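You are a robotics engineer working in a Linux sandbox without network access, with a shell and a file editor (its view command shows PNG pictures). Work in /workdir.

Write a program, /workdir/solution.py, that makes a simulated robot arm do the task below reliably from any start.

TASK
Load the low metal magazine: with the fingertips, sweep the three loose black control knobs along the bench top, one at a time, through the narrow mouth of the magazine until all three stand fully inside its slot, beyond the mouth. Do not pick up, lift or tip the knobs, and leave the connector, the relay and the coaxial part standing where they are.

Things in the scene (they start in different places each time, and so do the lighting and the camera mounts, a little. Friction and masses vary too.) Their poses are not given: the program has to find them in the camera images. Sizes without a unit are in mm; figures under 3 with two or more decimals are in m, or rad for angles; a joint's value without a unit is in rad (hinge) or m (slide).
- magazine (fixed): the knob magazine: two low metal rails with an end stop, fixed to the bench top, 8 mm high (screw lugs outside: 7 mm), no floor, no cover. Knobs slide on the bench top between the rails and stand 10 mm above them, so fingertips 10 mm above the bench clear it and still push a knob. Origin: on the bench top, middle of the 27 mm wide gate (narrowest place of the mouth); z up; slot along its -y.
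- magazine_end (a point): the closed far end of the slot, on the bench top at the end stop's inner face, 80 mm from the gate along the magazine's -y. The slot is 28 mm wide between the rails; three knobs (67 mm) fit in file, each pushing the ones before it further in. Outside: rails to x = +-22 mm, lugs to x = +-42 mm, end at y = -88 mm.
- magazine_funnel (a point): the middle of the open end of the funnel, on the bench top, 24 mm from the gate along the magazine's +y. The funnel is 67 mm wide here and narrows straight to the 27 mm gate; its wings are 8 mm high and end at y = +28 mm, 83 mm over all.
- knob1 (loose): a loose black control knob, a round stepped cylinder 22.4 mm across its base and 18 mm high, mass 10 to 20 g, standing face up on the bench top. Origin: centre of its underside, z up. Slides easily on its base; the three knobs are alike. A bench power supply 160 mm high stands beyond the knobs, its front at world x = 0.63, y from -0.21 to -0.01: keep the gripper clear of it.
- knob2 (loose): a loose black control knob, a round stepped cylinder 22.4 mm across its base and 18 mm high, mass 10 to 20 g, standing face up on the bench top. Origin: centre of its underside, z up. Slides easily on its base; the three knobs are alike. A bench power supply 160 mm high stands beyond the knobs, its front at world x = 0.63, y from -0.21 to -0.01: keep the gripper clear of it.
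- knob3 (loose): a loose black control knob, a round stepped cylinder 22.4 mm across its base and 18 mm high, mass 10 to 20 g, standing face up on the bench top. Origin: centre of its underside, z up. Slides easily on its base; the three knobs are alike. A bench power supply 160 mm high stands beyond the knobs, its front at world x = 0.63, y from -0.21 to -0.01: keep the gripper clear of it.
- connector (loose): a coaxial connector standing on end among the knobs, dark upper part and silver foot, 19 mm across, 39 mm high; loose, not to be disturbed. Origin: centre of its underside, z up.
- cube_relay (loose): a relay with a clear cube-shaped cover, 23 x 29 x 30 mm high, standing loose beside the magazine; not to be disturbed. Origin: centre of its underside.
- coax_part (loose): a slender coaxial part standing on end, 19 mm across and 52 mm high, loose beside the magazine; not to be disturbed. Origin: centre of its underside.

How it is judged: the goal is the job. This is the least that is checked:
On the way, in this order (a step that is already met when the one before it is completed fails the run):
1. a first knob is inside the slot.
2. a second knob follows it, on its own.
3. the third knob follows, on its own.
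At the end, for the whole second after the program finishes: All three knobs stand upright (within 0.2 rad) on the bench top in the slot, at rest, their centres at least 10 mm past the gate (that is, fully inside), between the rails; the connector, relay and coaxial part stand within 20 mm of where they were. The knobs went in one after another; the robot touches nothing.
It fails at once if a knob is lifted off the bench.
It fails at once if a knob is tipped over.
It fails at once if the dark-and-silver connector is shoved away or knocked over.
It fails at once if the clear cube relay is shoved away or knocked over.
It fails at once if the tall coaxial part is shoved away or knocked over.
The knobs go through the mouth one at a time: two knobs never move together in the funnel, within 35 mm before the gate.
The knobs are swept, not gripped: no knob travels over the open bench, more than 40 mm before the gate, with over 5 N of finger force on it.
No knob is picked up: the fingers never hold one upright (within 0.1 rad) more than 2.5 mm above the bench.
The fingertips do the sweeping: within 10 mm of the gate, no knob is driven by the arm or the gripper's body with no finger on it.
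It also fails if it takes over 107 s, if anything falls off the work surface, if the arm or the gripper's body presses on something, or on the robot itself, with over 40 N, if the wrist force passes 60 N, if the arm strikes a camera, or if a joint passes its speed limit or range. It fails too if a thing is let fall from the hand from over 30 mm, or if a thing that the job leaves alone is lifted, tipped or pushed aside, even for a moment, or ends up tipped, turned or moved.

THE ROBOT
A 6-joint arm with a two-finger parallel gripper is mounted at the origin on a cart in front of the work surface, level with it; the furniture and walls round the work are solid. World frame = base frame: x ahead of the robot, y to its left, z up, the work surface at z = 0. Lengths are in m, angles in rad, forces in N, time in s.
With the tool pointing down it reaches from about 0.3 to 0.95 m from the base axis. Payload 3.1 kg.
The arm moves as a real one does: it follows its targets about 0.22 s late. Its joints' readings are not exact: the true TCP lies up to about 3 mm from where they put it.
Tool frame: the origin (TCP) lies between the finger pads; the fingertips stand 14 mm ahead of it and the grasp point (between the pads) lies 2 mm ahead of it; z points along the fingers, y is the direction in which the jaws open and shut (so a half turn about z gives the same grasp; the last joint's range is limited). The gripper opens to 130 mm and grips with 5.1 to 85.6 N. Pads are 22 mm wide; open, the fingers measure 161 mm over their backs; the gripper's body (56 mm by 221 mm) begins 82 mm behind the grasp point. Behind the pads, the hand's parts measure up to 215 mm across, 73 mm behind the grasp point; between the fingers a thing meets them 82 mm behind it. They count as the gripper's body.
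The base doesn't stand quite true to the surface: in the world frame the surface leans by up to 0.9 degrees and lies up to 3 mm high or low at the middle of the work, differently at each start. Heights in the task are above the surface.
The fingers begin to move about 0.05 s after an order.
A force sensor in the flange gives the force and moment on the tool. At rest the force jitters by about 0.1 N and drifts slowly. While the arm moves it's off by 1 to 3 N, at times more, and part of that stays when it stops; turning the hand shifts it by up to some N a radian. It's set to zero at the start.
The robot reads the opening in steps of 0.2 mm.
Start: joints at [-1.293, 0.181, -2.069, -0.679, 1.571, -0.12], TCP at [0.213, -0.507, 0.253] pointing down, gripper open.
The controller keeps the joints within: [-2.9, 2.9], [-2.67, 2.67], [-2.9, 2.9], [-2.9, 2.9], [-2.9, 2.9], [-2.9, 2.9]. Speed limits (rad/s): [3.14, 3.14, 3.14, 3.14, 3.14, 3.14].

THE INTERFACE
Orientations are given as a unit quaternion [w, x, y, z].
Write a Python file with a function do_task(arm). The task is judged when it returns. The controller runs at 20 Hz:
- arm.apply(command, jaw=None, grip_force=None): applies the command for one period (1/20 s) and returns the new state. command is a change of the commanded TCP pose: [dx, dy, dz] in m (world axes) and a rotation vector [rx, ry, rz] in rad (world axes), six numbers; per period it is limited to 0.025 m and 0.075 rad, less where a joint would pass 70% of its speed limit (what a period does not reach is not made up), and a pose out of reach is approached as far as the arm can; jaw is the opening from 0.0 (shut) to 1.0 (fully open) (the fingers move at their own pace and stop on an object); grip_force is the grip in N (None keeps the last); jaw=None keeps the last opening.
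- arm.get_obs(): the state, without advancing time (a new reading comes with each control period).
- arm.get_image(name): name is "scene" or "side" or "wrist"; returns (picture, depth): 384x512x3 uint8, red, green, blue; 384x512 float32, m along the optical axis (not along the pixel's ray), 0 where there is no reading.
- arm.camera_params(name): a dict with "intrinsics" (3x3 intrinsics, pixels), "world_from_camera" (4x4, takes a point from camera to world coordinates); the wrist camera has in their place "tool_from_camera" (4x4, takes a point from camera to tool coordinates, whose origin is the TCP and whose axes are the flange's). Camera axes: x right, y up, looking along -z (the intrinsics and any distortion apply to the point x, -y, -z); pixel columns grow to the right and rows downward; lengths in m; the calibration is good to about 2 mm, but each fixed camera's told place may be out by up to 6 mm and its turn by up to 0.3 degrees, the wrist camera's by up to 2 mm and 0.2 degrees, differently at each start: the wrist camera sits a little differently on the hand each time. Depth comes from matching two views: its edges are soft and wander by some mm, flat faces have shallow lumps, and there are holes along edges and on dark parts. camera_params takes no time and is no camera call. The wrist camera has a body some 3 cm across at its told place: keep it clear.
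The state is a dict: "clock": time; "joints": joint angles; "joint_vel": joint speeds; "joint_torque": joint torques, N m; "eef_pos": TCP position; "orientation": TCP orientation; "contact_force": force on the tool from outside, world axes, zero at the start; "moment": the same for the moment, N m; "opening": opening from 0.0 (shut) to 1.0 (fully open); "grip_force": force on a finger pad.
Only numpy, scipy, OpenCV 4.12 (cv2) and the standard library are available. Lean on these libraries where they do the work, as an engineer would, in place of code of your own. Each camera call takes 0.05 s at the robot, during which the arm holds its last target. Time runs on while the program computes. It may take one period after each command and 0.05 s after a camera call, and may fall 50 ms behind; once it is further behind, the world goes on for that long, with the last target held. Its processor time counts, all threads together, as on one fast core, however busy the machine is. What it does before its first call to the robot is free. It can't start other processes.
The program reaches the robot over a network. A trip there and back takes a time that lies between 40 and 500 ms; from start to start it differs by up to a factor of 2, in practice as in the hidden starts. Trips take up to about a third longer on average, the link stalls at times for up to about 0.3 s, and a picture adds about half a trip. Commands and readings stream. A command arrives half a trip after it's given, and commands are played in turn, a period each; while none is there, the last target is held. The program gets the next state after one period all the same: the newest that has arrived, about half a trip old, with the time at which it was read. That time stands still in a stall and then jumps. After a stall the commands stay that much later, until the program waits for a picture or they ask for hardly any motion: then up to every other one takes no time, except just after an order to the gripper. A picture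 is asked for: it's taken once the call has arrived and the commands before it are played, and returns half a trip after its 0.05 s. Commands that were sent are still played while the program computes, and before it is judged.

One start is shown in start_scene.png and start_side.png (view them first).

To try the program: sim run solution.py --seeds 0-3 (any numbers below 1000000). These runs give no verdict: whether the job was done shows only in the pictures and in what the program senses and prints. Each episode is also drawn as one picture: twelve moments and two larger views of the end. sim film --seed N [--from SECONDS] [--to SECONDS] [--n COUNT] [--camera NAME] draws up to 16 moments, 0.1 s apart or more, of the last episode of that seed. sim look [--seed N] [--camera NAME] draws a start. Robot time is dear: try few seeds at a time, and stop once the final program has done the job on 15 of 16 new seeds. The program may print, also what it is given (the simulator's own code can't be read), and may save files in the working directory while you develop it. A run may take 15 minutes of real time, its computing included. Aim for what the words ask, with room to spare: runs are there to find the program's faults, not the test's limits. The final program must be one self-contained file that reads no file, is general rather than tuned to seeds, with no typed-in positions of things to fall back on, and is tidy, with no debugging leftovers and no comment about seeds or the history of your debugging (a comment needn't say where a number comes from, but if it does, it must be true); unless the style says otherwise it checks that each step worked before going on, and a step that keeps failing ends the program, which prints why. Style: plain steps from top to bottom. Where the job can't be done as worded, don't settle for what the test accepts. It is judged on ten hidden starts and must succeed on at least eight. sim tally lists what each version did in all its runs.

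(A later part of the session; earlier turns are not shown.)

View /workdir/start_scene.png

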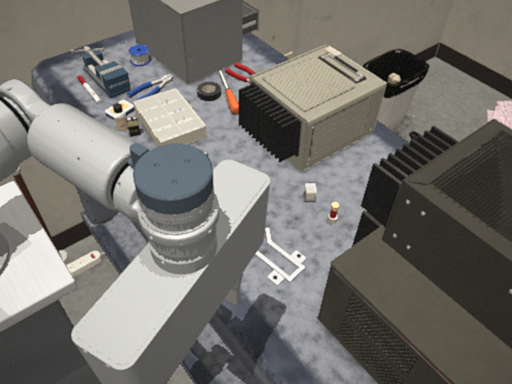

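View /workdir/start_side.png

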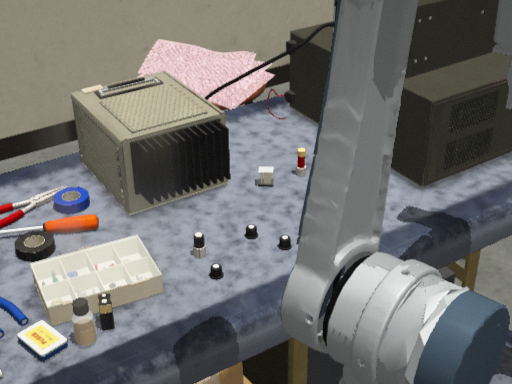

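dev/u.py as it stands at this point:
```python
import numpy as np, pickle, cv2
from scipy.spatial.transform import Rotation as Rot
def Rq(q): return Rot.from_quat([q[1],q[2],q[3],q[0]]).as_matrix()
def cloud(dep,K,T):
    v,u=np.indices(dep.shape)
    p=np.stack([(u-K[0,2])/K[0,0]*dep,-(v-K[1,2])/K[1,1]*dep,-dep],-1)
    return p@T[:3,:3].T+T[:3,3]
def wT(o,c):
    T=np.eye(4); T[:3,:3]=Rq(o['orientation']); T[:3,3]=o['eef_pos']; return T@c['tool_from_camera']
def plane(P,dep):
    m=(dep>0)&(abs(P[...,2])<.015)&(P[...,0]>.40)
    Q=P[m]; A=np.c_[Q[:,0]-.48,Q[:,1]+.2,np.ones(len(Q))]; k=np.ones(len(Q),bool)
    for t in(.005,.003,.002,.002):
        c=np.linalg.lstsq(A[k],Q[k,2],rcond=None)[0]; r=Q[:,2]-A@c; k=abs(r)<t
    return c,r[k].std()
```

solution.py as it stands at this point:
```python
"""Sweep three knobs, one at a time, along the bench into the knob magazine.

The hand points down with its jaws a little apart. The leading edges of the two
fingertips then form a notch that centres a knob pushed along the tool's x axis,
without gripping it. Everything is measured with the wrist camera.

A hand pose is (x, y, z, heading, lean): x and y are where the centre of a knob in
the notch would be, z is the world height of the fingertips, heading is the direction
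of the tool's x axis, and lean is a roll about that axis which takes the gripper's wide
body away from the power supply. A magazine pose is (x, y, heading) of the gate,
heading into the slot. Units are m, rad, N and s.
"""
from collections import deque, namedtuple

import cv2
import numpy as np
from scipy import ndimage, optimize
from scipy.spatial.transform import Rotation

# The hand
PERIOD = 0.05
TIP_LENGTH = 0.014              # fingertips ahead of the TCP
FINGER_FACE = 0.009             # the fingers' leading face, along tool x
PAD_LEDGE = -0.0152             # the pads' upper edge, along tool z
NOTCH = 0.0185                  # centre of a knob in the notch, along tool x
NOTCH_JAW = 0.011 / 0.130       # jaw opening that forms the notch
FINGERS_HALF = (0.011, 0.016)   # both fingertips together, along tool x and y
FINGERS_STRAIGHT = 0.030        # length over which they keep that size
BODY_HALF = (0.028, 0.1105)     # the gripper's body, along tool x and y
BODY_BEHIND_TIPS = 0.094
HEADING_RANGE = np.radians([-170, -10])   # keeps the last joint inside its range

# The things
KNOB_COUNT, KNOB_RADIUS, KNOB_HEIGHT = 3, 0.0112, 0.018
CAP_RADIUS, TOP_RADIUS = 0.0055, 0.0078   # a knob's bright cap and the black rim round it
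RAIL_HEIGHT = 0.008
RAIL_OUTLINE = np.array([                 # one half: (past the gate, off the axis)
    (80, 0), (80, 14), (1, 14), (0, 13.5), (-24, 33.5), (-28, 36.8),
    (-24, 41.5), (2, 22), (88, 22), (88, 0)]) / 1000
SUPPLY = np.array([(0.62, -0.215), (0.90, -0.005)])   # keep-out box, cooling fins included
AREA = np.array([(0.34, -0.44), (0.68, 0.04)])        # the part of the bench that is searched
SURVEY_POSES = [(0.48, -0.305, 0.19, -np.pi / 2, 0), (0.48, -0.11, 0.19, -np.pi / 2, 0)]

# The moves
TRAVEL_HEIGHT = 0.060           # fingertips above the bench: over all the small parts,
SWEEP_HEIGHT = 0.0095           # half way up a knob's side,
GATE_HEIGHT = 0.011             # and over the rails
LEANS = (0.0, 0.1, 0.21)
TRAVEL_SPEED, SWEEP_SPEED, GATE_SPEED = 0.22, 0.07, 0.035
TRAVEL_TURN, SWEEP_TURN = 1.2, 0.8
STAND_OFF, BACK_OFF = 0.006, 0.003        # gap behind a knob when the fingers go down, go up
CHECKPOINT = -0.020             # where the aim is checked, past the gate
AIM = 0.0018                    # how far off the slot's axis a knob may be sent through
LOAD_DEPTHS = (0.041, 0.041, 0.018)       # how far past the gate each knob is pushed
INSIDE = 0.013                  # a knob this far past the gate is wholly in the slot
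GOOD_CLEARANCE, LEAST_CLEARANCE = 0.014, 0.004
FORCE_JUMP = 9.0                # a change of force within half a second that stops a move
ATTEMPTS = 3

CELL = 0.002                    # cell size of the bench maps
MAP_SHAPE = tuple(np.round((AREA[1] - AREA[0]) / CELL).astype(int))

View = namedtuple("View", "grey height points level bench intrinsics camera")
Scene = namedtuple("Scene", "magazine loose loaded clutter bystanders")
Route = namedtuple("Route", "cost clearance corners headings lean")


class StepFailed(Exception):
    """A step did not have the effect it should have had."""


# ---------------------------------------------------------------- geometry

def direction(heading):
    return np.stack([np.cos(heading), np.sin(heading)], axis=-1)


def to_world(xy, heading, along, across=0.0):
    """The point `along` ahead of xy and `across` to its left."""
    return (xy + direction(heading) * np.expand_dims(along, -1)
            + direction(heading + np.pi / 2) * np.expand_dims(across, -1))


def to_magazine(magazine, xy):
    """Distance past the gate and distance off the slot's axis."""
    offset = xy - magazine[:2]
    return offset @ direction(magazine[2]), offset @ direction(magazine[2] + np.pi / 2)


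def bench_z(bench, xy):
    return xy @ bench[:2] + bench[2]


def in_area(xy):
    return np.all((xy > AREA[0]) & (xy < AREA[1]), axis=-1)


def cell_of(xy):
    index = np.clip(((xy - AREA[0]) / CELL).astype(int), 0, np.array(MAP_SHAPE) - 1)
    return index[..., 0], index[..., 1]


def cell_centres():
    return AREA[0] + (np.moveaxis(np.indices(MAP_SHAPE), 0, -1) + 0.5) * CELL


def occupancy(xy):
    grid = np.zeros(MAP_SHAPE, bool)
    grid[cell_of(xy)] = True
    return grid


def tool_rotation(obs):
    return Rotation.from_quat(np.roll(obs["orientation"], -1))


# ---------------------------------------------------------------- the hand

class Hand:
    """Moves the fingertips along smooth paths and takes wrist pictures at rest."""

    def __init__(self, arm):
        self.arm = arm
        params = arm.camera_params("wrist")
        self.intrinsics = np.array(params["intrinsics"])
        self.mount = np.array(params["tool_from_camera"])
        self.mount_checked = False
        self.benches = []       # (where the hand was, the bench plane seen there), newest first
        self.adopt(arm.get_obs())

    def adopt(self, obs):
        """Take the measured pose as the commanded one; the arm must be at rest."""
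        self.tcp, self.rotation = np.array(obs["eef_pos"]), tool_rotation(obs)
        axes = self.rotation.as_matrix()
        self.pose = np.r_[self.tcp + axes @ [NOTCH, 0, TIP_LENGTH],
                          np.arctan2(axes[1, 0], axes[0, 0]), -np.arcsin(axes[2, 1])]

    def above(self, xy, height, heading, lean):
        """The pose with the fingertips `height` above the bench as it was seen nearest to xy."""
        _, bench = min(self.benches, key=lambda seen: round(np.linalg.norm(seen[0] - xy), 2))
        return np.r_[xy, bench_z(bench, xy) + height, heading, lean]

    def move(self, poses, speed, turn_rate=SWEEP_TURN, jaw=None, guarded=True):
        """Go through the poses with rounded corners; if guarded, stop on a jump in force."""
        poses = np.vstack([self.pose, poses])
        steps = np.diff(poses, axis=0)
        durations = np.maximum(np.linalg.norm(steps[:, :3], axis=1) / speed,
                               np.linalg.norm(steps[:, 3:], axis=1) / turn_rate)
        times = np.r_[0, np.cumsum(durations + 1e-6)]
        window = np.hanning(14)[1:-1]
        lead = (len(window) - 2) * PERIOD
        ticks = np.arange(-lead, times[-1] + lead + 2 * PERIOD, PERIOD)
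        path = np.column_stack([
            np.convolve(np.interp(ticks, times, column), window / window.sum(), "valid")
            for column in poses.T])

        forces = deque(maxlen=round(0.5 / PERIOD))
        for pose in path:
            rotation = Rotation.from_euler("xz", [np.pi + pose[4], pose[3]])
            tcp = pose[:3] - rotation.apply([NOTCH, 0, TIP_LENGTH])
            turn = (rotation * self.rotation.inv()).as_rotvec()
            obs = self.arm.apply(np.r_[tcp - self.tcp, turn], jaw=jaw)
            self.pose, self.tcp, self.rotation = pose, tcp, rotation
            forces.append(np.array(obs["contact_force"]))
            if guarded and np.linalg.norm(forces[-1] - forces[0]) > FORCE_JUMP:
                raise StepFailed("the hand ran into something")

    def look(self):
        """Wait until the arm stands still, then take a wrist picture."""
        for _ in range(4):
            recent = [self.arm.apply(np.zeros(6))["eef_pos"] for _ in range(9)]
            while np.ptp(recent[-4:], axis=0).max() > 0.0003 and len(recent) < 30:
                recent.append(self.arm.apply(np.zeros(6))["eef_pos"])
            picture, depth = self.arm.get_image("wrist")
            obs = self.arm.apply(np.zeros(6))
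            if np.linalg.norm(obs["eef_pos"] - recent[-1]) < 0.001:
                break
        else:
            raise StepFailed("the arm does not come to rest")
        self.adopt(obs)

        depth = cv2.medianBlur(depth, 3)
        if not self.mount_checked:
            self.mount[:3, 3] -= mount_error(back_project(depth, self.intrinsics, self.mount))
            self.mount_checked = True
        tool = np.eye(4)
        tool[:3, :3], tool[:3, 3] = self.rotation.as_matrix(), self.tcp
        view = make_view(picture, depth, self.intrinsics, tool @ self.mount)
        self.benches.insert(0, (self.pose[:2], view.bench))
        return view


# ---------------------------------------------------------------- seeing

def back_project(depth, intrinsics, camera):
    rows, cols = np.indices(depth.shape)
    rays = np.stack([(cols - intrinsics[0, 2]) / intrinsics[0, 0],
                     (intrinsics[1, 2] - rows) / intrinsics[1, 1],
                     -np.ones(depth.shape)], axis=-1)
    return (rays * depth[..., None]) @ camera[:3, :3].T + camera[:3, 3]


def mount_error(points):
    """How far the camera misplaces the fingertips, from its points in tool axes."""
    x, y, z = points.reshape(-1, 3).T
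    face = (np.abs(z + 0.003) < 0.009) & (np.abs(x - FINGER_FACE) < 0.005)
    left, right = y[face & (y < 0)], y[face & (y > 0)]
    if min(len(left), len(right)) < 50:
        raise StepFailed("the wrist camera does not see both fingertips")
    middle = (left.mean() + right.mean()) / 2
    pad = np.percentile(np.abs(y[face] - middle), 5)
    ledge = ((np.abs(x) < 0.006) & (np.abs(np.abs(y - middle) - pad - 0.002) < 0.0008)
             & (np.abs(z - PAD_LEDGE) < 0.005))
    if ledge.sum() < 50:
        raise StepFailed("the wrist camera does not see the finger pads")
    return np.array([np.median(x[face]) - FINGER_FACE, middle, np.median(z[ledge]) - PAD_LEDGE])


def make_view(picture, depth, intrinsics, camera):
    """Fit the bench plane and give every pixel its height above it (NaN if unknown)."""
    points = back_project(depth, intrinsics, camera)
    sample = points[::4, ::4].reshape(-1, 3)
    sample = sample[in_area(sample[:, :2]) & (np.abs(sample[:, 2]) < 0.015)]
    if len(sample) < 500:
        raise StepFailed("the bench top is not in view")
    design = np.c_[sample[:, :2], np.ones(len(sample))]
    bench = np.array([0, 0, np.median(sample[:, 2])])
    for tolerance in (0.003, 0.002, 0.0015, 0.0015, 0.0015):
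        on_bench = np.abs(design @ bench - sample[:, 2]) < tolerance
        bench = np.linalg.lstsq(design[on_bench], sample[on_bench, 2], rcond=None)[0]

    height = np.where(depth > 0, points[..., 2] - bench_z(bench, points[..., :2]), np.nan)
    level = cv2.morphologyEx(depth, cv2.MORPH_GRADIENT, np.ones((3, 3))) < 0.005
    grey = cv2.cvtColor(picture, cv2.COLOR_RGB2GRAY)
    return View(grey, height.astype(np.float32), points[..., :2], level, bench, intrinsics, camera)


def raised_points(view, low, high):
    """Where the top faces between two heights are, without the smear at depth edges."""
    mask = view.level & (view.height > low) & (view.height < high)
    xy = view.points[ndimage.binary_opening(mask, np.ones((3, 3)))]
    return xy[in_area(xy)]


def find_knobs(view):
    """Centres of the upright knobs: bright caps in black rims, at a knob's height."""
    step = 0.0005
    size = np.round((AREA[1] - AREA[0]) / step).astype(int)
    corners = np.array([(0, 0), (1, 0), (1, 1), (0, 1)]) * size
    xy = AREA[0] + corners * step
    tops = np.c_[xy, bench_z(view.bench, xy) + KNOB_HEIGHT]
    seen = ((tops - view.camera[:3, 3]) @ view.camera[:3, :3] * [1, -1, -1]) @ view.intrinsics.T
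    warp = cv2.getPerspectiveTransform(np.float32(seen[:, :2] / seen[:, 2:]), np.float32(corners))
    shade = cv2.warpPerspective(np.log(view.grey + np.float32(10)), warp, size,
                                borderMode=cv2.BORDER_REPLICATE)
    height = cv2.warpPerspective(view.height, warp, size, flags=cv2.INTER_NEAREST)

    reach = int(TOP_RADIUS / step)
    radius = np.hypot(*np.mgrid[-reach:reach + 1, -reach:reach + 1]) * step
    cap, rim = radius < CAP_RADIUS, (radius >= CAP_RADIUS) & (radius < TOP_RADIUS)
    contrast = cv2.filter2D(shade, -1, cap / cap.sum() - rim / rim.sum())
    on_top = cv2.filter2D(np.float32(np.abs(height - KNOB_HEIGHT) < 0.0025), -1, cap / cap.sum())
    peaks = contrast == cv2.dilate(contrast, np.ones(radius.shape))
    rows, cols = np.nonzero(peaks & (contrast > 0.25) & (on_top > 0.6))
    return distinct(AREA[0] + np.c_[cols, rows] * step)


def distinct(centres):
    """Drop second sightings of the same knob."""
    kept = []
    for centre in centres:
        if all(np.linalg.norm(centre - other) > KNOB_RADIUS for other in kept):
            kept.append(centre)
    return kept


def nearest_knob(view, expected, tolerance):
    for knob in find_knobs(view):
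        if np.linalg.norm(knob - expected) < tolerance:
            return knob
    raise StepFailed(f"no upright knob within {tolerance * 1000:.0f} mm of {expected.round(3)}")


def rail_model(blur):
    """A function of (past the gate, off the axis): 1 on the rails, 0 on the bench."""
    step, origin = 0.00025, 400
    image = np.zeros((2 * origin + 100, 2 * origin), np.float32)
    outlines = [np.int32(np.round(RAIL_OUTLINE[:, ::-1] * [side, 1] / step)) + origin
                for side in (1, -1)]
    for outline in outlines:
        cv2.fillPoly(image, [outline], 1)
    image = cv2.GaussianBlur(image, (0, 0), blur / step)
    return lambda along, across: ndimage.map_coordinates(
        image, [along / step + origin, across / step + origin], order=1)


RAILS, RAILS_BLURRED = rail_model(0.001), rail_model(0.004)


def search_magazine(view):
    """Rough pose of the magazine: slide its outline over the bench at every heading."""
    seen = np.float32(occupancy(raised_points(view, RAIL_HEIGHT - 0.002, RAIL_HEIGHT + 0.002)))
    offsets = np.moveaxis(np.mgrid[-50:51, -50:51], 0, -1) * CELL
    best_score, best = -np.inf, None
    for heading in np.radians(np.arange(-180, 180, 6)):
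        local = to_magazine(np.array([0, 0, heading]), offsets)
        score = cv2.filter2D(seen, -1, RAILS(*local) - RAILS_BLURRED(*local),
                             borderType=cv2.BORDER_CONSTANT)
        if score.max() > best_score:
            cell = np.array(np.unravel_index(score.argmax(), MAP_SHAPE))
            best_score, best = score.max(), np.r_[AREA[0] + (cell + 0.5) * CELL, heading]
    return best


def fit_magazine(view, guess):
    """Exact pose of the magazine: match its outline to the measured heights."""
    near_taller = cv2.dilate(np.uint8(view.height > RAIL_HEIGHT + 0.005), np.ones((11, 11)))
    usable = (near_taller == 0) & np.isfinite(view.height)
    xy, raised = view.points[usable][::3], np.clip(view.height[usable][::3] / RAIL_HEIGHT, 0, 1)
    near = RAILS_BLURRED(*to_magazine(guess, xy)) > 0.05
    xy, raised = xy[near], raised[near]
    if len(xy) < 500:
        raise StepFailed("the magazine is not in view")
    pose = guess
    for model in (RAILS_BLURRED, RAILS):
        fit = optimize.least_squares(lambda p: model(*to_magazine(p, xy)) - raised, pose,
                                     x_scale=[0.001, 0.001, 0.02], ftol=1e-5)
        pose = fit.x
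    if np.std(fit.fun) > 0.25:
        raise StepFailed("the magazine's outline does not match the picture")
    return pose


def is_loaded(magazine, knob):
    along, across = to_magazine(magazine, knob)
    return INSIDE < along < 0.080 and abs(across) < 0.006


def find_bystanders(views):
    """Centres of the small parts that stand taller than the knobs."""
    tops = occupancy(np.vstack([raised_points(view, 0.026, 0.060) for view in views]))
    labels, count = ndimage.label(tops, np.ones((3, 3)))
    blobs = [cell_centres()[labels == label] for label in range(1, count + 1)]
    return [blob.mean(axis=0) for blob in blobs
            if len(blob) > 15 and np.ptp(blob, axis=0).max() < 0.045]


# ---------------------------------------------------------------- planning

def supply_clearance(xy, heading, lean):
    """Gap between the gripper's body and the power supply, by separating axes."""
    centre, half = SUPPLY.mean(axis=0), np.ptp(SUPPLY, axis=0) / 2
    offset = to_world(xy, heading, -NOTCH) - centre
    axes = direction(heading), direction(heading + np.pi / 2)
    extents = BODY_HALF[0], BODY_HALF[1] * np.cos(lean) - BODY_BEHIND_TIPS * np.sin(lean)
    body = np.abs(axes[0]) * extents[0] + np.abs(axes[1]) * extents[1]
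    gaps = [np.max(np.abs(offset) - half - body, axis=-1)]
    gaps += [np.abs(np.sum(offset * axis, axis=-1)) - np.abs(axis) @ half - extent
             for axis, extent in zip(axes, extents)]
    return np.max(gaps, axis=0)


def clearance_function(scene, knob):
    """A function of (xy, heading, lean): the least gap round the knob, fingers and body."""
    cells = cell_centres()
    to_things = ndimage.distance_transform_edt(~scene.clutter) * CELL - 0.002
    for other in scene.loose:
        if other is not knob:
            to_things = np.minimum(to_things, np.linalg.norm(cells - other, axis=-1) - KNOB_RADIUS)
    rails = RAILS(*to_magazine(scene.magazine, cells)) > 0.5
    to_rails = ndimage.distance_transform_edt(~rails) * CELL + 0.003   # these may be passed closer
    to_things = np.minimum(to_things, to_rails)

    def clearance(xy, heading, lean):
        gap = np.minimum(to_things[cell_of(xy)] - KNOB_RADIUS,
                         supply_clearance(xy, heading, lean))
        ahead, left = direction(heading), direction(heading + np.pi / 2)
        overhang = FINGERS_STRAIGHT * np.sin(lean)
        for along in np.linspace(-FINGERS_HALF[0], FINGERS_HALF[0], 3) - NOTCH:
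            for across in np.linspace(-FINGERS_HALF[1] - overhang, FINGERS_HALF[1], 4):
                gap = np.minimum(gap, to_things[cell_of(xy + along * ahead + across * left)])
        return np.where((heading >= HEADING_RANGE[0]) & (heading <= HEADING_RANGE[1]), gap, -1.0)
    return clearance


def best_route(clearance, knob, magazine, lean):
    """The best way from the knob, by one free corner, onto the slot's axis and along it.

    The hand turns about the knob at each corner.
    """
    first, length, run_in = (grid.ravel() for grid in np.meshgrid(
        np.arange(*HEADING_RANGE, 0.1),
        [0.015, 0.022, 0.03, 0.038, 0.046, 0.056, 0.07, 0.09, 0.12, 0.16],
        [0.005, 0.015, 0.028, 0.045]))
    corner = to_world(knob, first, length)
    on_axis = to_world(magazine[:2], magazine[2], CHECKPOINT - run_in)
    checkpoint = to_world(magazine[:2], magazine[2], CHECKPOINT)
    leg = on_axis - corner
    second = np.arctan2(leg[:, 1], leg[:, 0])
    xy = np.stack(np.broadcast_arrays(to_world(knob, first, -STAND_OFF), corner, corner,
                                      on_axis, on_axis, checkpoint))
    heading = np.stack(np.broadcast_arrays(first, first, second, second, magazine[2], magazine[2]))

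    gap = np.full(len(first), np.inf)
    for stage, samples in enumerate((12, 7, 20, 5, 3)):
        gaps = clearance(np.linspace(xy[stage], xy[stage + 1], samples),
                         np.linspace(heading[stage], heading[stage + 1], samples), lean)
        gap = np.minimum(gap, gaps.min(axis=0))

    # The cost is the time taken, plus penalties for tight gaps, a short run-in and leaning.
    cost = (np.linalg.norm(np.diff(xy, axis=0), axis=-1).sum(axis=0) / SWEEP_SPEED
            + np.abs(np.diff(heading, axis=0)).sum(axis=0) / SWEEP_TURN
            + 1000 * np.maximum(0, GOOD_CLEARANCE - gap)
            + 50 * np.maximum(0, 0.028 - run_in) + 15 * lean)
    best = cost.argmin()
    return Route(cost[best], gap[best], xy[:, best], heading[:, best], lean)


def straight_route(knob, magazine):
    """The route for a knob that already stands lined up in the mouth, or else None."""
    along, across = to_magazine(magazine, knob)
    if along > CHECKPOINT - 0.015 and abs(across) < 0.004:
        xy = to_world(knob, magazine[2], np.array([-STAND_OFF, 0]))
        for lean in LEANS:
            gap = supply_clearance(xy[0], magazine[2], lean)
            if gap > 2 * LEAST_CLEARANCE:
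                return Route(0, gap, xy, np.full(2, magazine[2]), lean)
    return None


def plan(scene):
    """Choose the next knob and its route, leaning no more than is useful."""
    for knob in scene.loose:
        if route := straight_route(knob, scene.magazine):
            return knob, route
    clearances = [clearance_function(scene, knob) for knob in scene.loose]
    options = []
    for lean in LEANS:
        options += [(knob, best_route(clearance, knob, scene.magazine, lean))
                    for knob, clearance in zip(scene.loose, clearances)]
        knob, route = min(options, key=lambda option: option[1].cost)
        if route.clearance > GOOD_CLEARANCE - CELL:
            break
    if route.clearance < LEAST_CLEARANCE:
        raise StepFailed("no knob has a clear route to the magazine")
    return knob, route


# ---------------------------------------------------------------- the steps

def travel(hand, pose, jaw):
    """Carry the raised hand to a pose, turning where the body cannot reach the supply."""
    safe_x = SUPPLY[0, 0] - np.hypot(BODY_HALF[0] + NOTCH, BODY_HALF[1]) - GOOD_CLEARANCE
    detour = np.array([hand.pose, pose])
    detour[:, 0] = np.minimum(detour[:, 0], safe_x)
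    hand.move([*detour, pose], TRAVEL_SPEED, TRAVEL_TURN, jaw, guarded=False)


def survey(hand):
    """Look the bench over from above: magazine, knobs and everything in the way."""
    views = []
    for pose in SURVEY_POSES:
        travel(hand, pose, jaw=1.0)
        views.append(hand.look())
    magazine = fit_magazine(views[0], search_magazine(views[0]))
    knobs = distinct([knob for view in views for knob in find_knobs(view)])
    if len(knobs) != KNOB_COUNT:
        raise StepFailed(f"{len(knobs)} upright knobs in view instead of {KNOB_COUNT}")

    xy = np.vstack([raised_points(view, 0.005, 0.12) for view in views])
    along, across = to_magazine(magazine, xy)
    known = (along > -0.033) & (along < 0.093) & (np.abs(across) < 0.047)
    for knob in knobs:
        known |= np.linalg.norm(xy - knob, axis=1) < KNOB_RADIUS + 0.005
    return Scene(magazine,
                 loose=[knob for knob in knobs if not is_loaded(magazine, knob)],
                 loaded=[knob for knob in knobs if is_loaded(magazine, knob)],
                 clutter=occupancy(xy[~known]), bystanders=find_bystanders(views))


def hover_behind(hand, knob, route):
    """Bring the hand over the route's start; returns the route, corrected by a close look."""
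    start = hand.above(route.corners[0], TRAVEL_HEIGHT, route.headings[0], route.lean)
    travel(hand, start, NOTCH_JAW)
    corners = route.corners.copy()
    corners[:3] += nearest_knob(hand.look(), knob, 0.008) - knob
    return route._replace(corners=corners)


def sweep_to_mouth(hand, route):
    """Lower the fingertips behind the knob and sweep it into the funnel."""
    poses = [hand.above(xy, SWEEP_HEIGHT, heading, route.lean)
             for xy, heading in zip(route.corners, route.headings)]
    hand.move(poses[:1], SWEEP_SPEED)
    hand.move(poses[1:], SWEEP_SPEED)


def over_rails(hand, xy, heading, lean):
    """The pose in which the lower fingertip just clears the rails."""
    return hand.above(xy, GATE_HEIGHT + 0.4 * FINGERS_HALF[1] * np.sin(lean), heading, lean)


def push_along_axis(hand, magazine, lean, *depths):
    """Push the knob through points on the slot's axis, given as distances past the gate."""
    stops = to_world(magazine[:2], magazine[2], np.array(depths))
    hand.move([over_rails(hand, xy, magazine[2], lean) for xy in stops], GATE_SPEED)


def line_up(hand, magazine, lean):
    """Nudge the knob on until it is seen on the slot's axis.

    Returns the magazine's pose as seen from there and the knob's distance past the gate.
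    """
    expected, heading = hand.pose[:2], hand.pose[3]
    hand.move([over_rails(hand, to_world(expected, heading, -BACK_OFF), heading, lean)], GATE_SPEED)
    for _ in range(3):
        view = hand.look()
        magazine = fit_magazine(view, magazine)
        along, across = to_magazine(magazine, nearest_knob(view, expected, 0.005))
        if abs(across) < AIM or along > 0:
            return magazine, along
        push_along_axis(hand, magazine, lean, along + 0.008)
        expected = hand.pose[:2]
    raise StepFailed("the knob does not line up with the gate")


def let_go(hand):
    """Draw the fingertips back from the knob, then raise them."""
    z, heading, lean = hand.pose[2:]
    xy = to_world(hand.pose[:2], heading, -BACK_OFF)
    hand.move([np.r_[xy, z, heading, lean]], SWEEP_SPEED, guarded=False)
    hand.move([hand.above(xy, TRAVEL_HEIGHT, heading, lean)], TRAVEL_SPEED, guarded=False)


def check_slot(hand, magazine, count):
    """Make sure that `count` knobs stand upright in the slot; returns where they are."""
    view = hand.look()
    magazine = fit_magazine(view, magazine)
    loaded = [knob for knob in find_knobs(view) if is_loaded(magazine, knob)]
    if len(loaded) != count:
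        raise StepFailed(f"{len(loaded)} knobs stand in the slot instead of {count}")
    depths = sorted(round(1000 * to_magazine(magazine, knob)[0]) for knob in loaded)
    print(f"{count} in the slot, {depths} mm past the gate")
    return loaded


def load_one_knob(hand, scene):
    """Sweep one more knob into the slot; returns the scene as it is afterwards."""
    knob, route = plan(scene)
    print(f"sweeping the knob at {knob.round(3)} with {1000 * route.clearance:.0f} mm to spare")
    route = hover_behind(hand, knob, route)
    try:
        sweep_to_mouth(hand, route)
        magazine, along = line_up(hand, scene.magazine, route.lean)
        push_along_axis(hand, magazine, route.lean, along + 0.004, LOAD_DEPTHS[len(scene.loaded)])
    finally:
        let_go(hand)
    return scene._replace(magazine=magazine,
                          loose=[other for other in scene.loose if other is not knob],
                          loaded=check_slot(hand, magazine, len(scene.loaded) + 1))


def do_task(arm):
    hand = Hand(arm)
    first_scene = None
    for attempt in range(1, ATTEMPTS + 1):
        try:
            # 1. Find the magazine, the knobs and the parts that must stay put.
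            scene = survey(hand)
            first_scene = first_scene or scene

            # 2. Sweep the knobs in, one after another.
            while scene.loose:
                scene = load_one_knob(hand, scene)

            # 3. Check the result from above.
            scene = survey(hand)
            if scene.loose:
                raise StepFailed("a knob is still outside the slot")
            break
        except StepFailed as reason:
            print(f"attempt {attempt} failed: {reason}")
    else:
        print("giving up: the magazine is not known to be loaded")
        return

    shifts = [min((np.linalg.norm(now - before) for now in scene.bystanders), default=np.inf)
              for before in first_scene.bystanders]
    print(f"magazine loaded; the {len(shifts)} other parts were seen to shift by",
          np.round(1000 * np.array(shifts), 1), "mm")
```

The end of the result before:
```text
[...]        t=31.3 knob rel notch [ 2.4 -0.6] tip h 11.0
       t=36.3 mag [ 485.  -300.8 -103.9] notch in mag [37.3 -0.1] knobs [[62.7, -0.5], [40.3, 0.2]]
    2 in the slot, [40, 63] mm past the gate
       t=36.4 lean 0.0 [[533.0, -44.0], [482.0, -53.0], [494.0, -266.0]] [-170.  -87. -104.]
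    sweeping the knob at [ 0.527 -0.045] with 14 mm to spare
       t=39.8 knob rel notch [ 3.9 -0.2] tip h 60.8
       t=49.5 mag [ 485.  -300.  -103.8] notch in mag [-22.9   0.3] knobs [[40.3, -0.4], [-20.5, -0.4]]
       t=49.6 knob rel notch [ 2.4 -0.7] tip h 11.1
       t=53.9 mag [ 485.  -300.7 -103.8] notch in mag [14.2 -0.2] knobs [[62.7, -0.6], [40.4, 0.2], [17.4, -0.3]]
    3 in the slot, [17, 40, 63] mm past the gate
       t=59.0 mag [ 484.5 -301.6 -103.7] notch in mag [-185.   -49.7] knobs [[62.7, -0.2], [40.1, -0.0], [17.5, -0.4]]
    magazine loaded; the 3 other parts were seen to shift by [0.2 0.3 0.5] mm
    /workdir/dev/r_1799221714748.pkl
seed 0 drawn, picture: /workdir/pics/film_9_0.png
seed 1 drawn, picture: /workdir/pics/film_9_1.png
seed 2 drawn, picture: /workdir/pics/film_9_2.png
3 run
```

```bash
cd /workdir/dev; python3 plot.py r_1799221716131.pkl; cp a.png a0.png; python3 plot.py r_1799221713001.pkl; python3 -c "
import cv2,numpy as np; cv2.imwrite('a.png',np.vstack([cv2.imread('a0.png'),cv2.imread('a.png')]))"
```

View /workdir/dev/a.png

View /workdir/pics/film_9_0.png

```text
13
14
```

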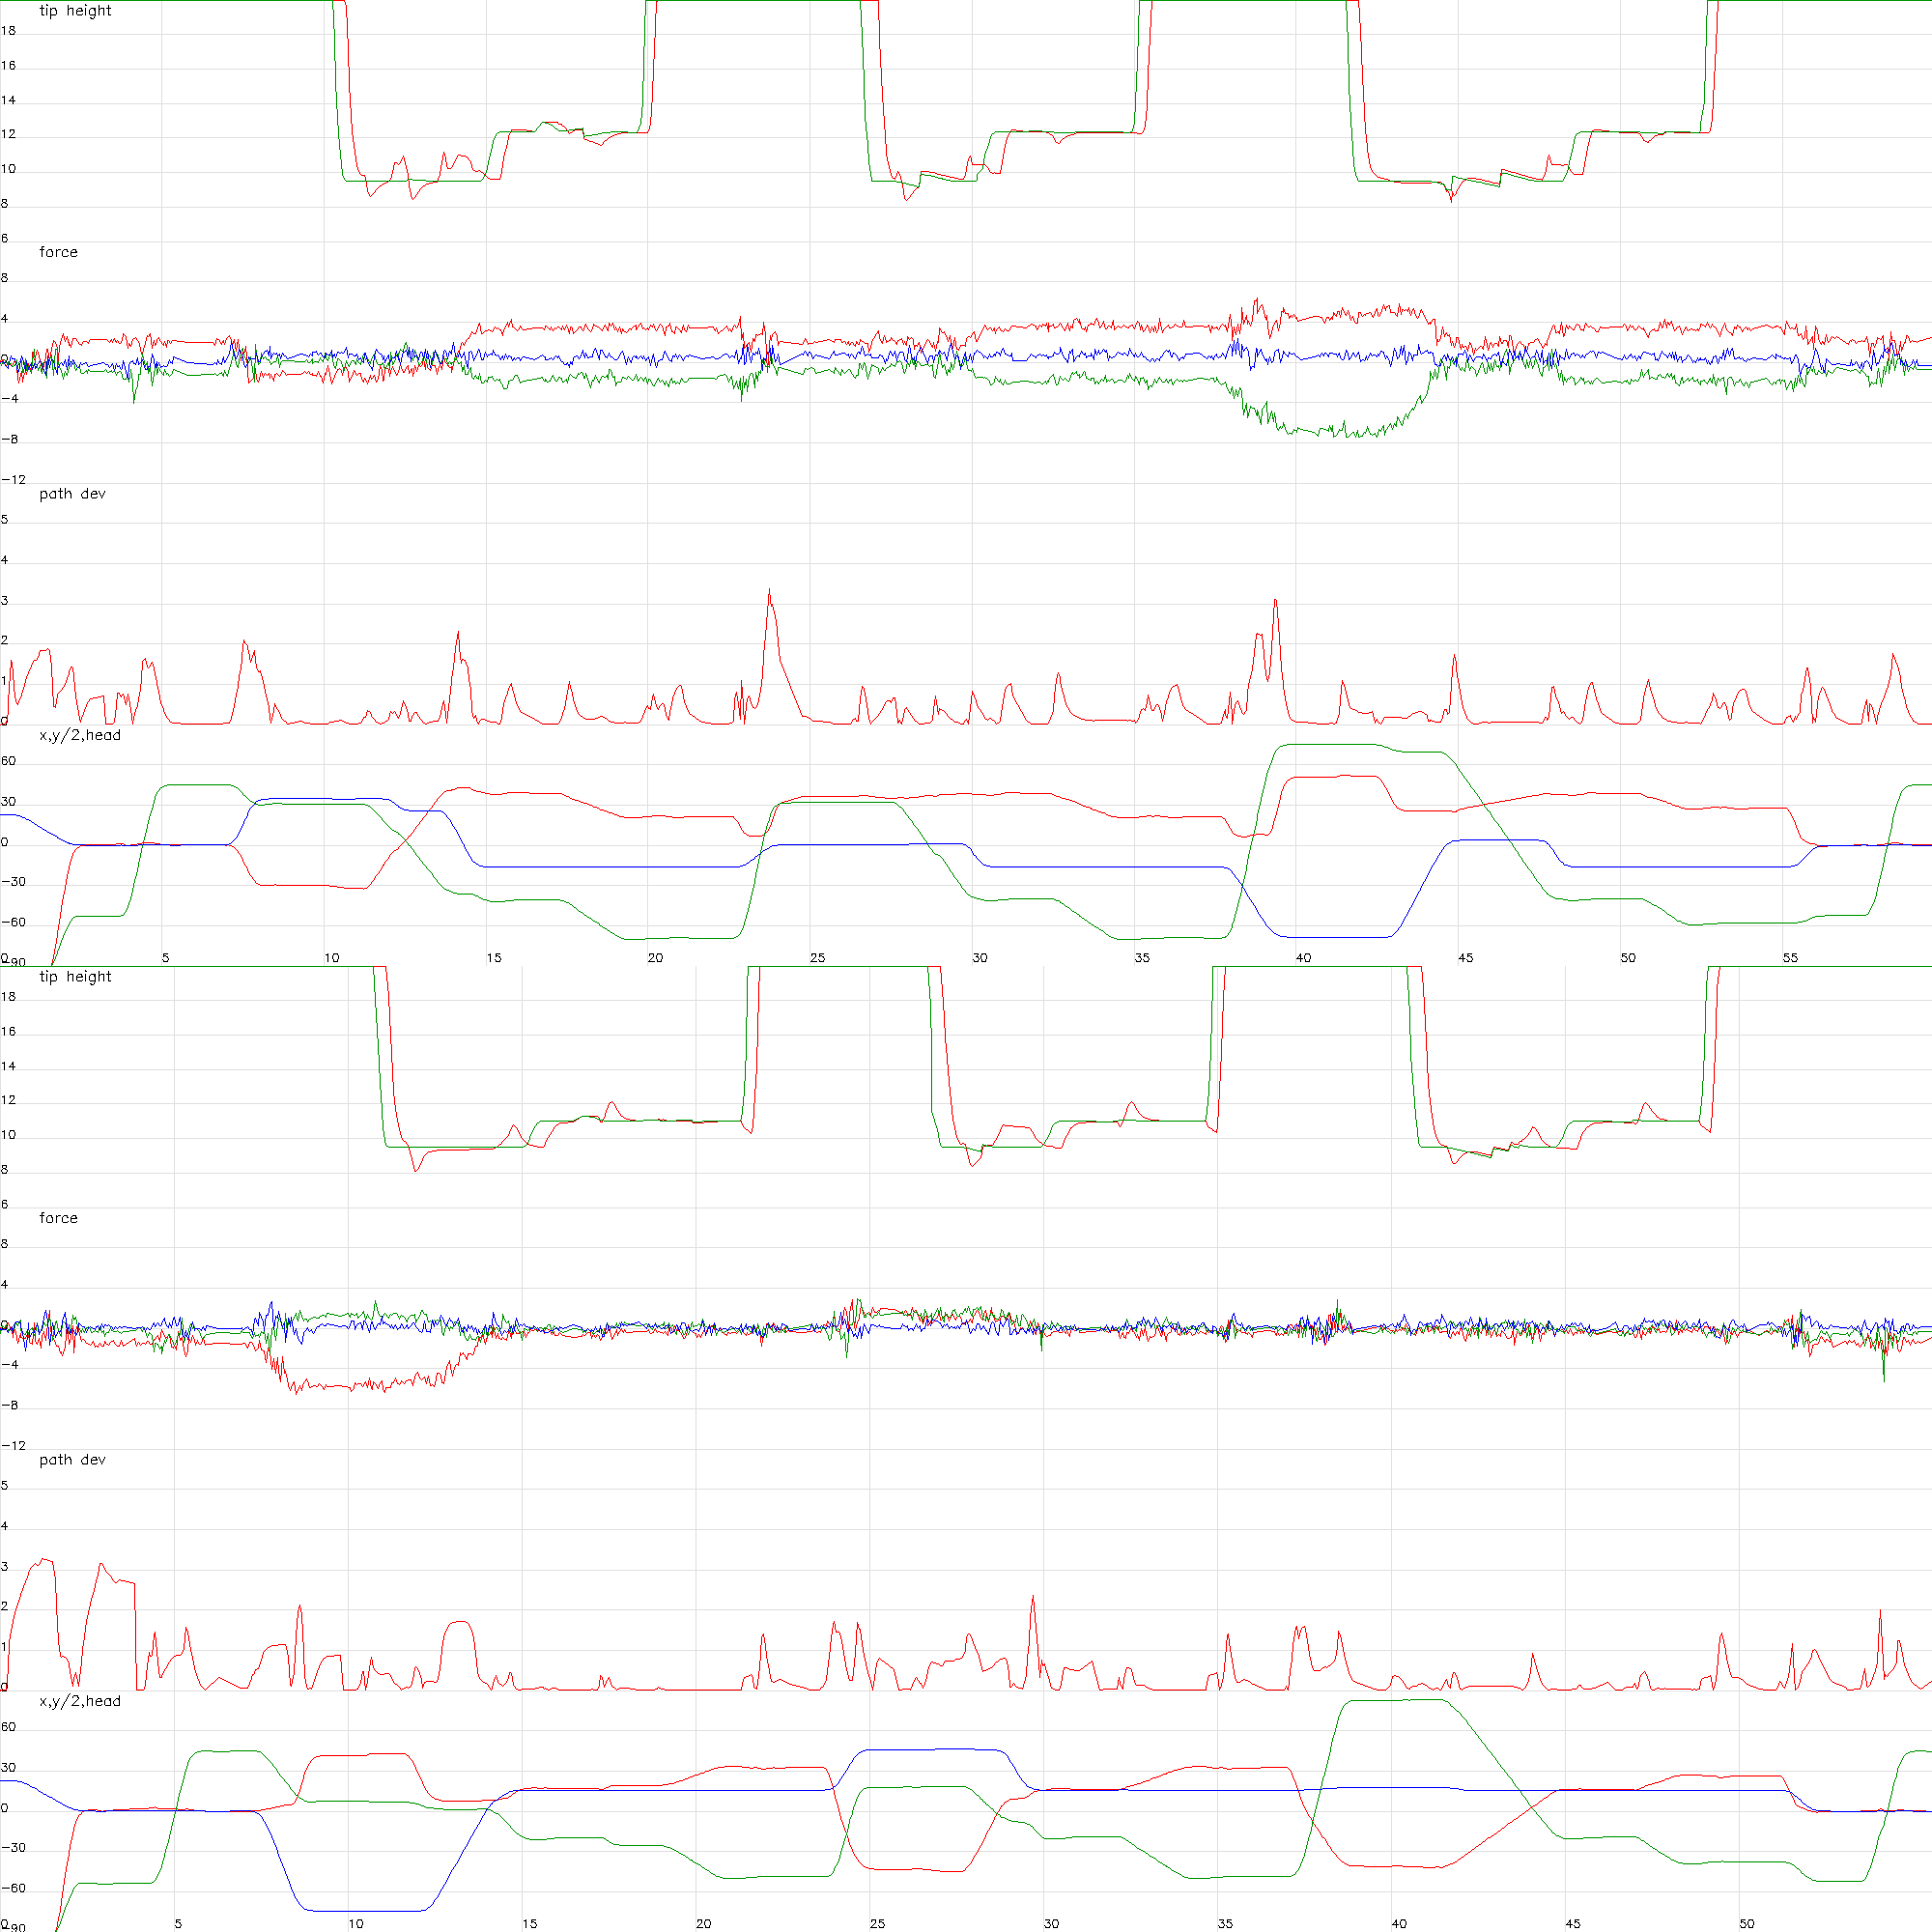

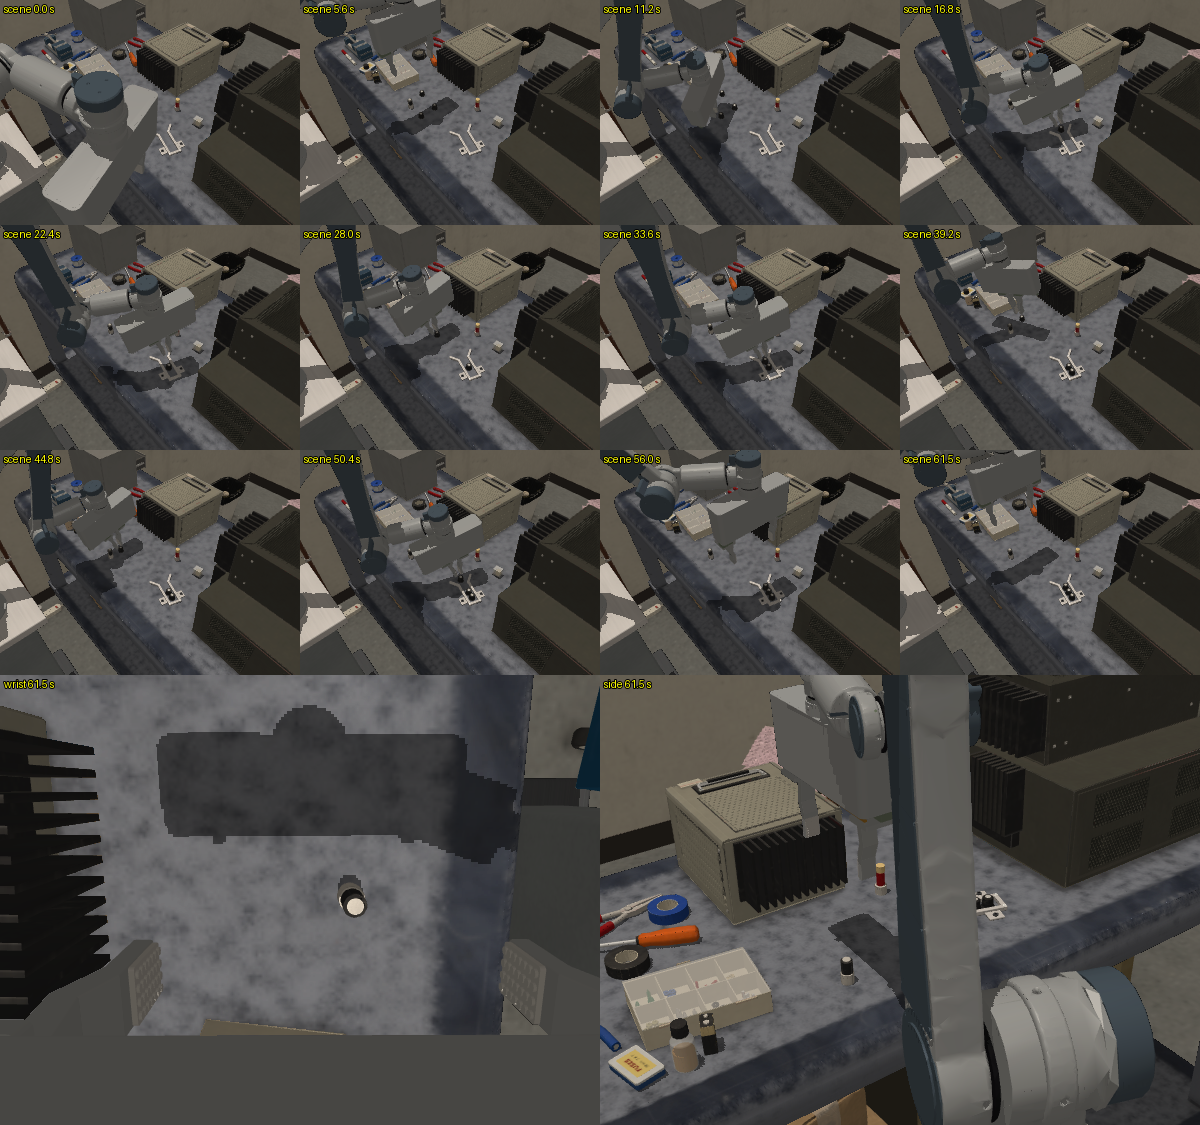

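```bash
cd /workdir/dev; cat > m.py <<'E'
import sys; sys.path.insert(0,'..')
from u import *
import solution as S, glob, inspect
np.set_printoptions(linewidth=200,suppress=True,precision=2)
src=inspect.getsource(S.find_knobs).replace('    rows, cols = np.nonzero(peaks & (contrast > 0.25) & (on_top > 0.6))','    s=peaks&(contrast>.08)&(on_top>.25); return np.c_[contrast[s],on_top[s]]'); ns=dict(vars(S)); exec(src,ns)
for f in sys.argv[1:] or sorted(glob.glob('r_*.pkl')):
    R=pickle.load(open(f,'rb')); J=np.array([l[1]['joints'] for l in R['log']])
    Rm=np.array([Rq(l[1]['orientation']) for l in R['log']]); P=np.array([l[1]['eef_pos'] for l in R['log']])+Rm@[S.NOTCH,0,.014]
    low=P[:,2]<.075; g=S.supply_clearance(P[low,:2],np.arctan2(Rm[low,1,0],Rm[low,0,0])[:],0)
    g=[S.supply_clearance(p[:2],np.arctan2(r[1,0],r[0,0]),-np.arcsin(r[2,1])) for p,r in zip(P[low],Rm[low])]
    print(f,'jmin',J.min(0),'jmax',J.max(0),'supply gap %.1f'%(1000*min(g)))
    A=np.vstack([ns['find_knobs'](S.make_view(im,cv2.medianBlur(dep,3),c['intrinsics'],wT(o,{'tool_from_camera':R['mount']}))) for n,(im,dep),c,o in R['shots']])
    ok=(A[:,0]>.25)&(A[:,1]>.6); print('   true min',A[ok].min(0),'rejected',A[~ok].tolist().__len__(),A[~ok].ravel())
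E
python3 m.py; cd ..; sim film --seed 0 --from 10.5 --to 14 --n 4 --camera side
```

View /workdir/pics/part_0_0.png

```text
r_1799221558933.pkl jmin [-1.29  0.16 -2.61 -2.01  1.39 -0.12] jmax [-0.12  0.83 -2.07 -0.68  1.7   2.64] supply gap 10.2
   true min [0.89 1.  ] rejected 15 [0.3  0.43 0.19 0.31 0.31 0.38 0.25 0.28 0.19 0.27 0.19 0.31 0.32 0.46 0.19 0.31 0.22 0.29 0.31 0.39 0.25 0.26 0.2  0.29 0.19 0.28 0.18 0.32 0.23 0.26]
r_1799221713001.pkl jmin [-1.29  0.16 -2.63 -1.76  1.56 -0.12] jmax [-0.19  0.71 -2.07 -0.68  1.58  2.43] supply gap 12.6
   true min [0.71 1.  ] rejected 7 [0.27 0.41 0.61 0.53 0.29 0.38 0.25 0.34 0.3  0.4  0.28 0.46 0.27 0.33]
r_1799221714748.pkl jmin [-1.29  0.16 -2.56 -1.68  1.56 -0.12] jmax [-0.19  0.72 -2.07 -0.68  1.58  2.77] supply gap 13.1
   true min [0.94 1.  ] rejected 3 [0.25 0.39 0.19 0.31 0.25 0.34]
r_1799221716131.pkl jmin [-1.29  0.16 -2.65 -2.02  1.39 -0.12] jmax [-0.12  0.84 -2.07 -0.68  1.76  2.64] supply gap 10.1
   true min [0.89 1.  ] rejected 7 [0.21 0.31 0.32 0.33 0.19 0.28 0.43 0.29 0.29 0.25 0.18 0.28 0.21 0.29]
picture: /workdir/pics/part_1_0.png
```

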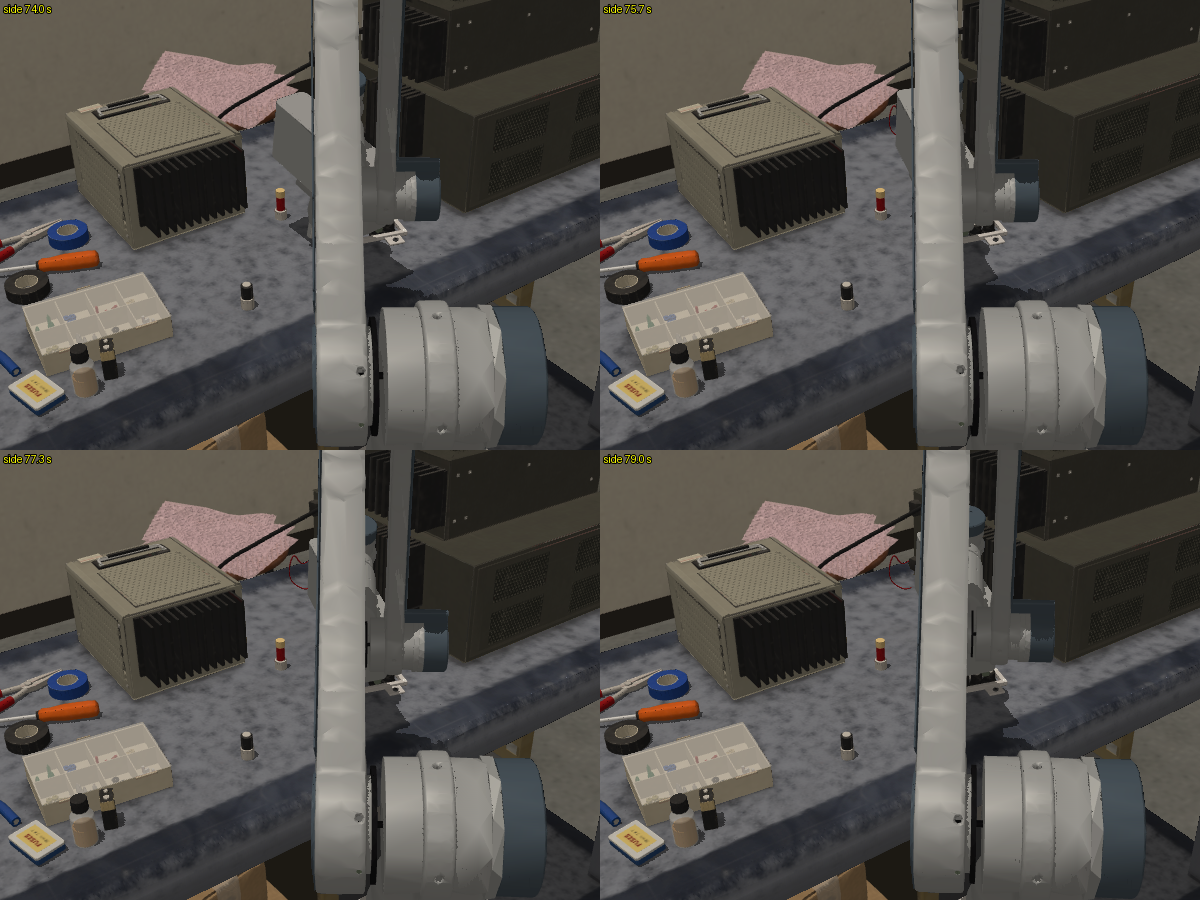

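View /workdir/pics/part_1_0.png

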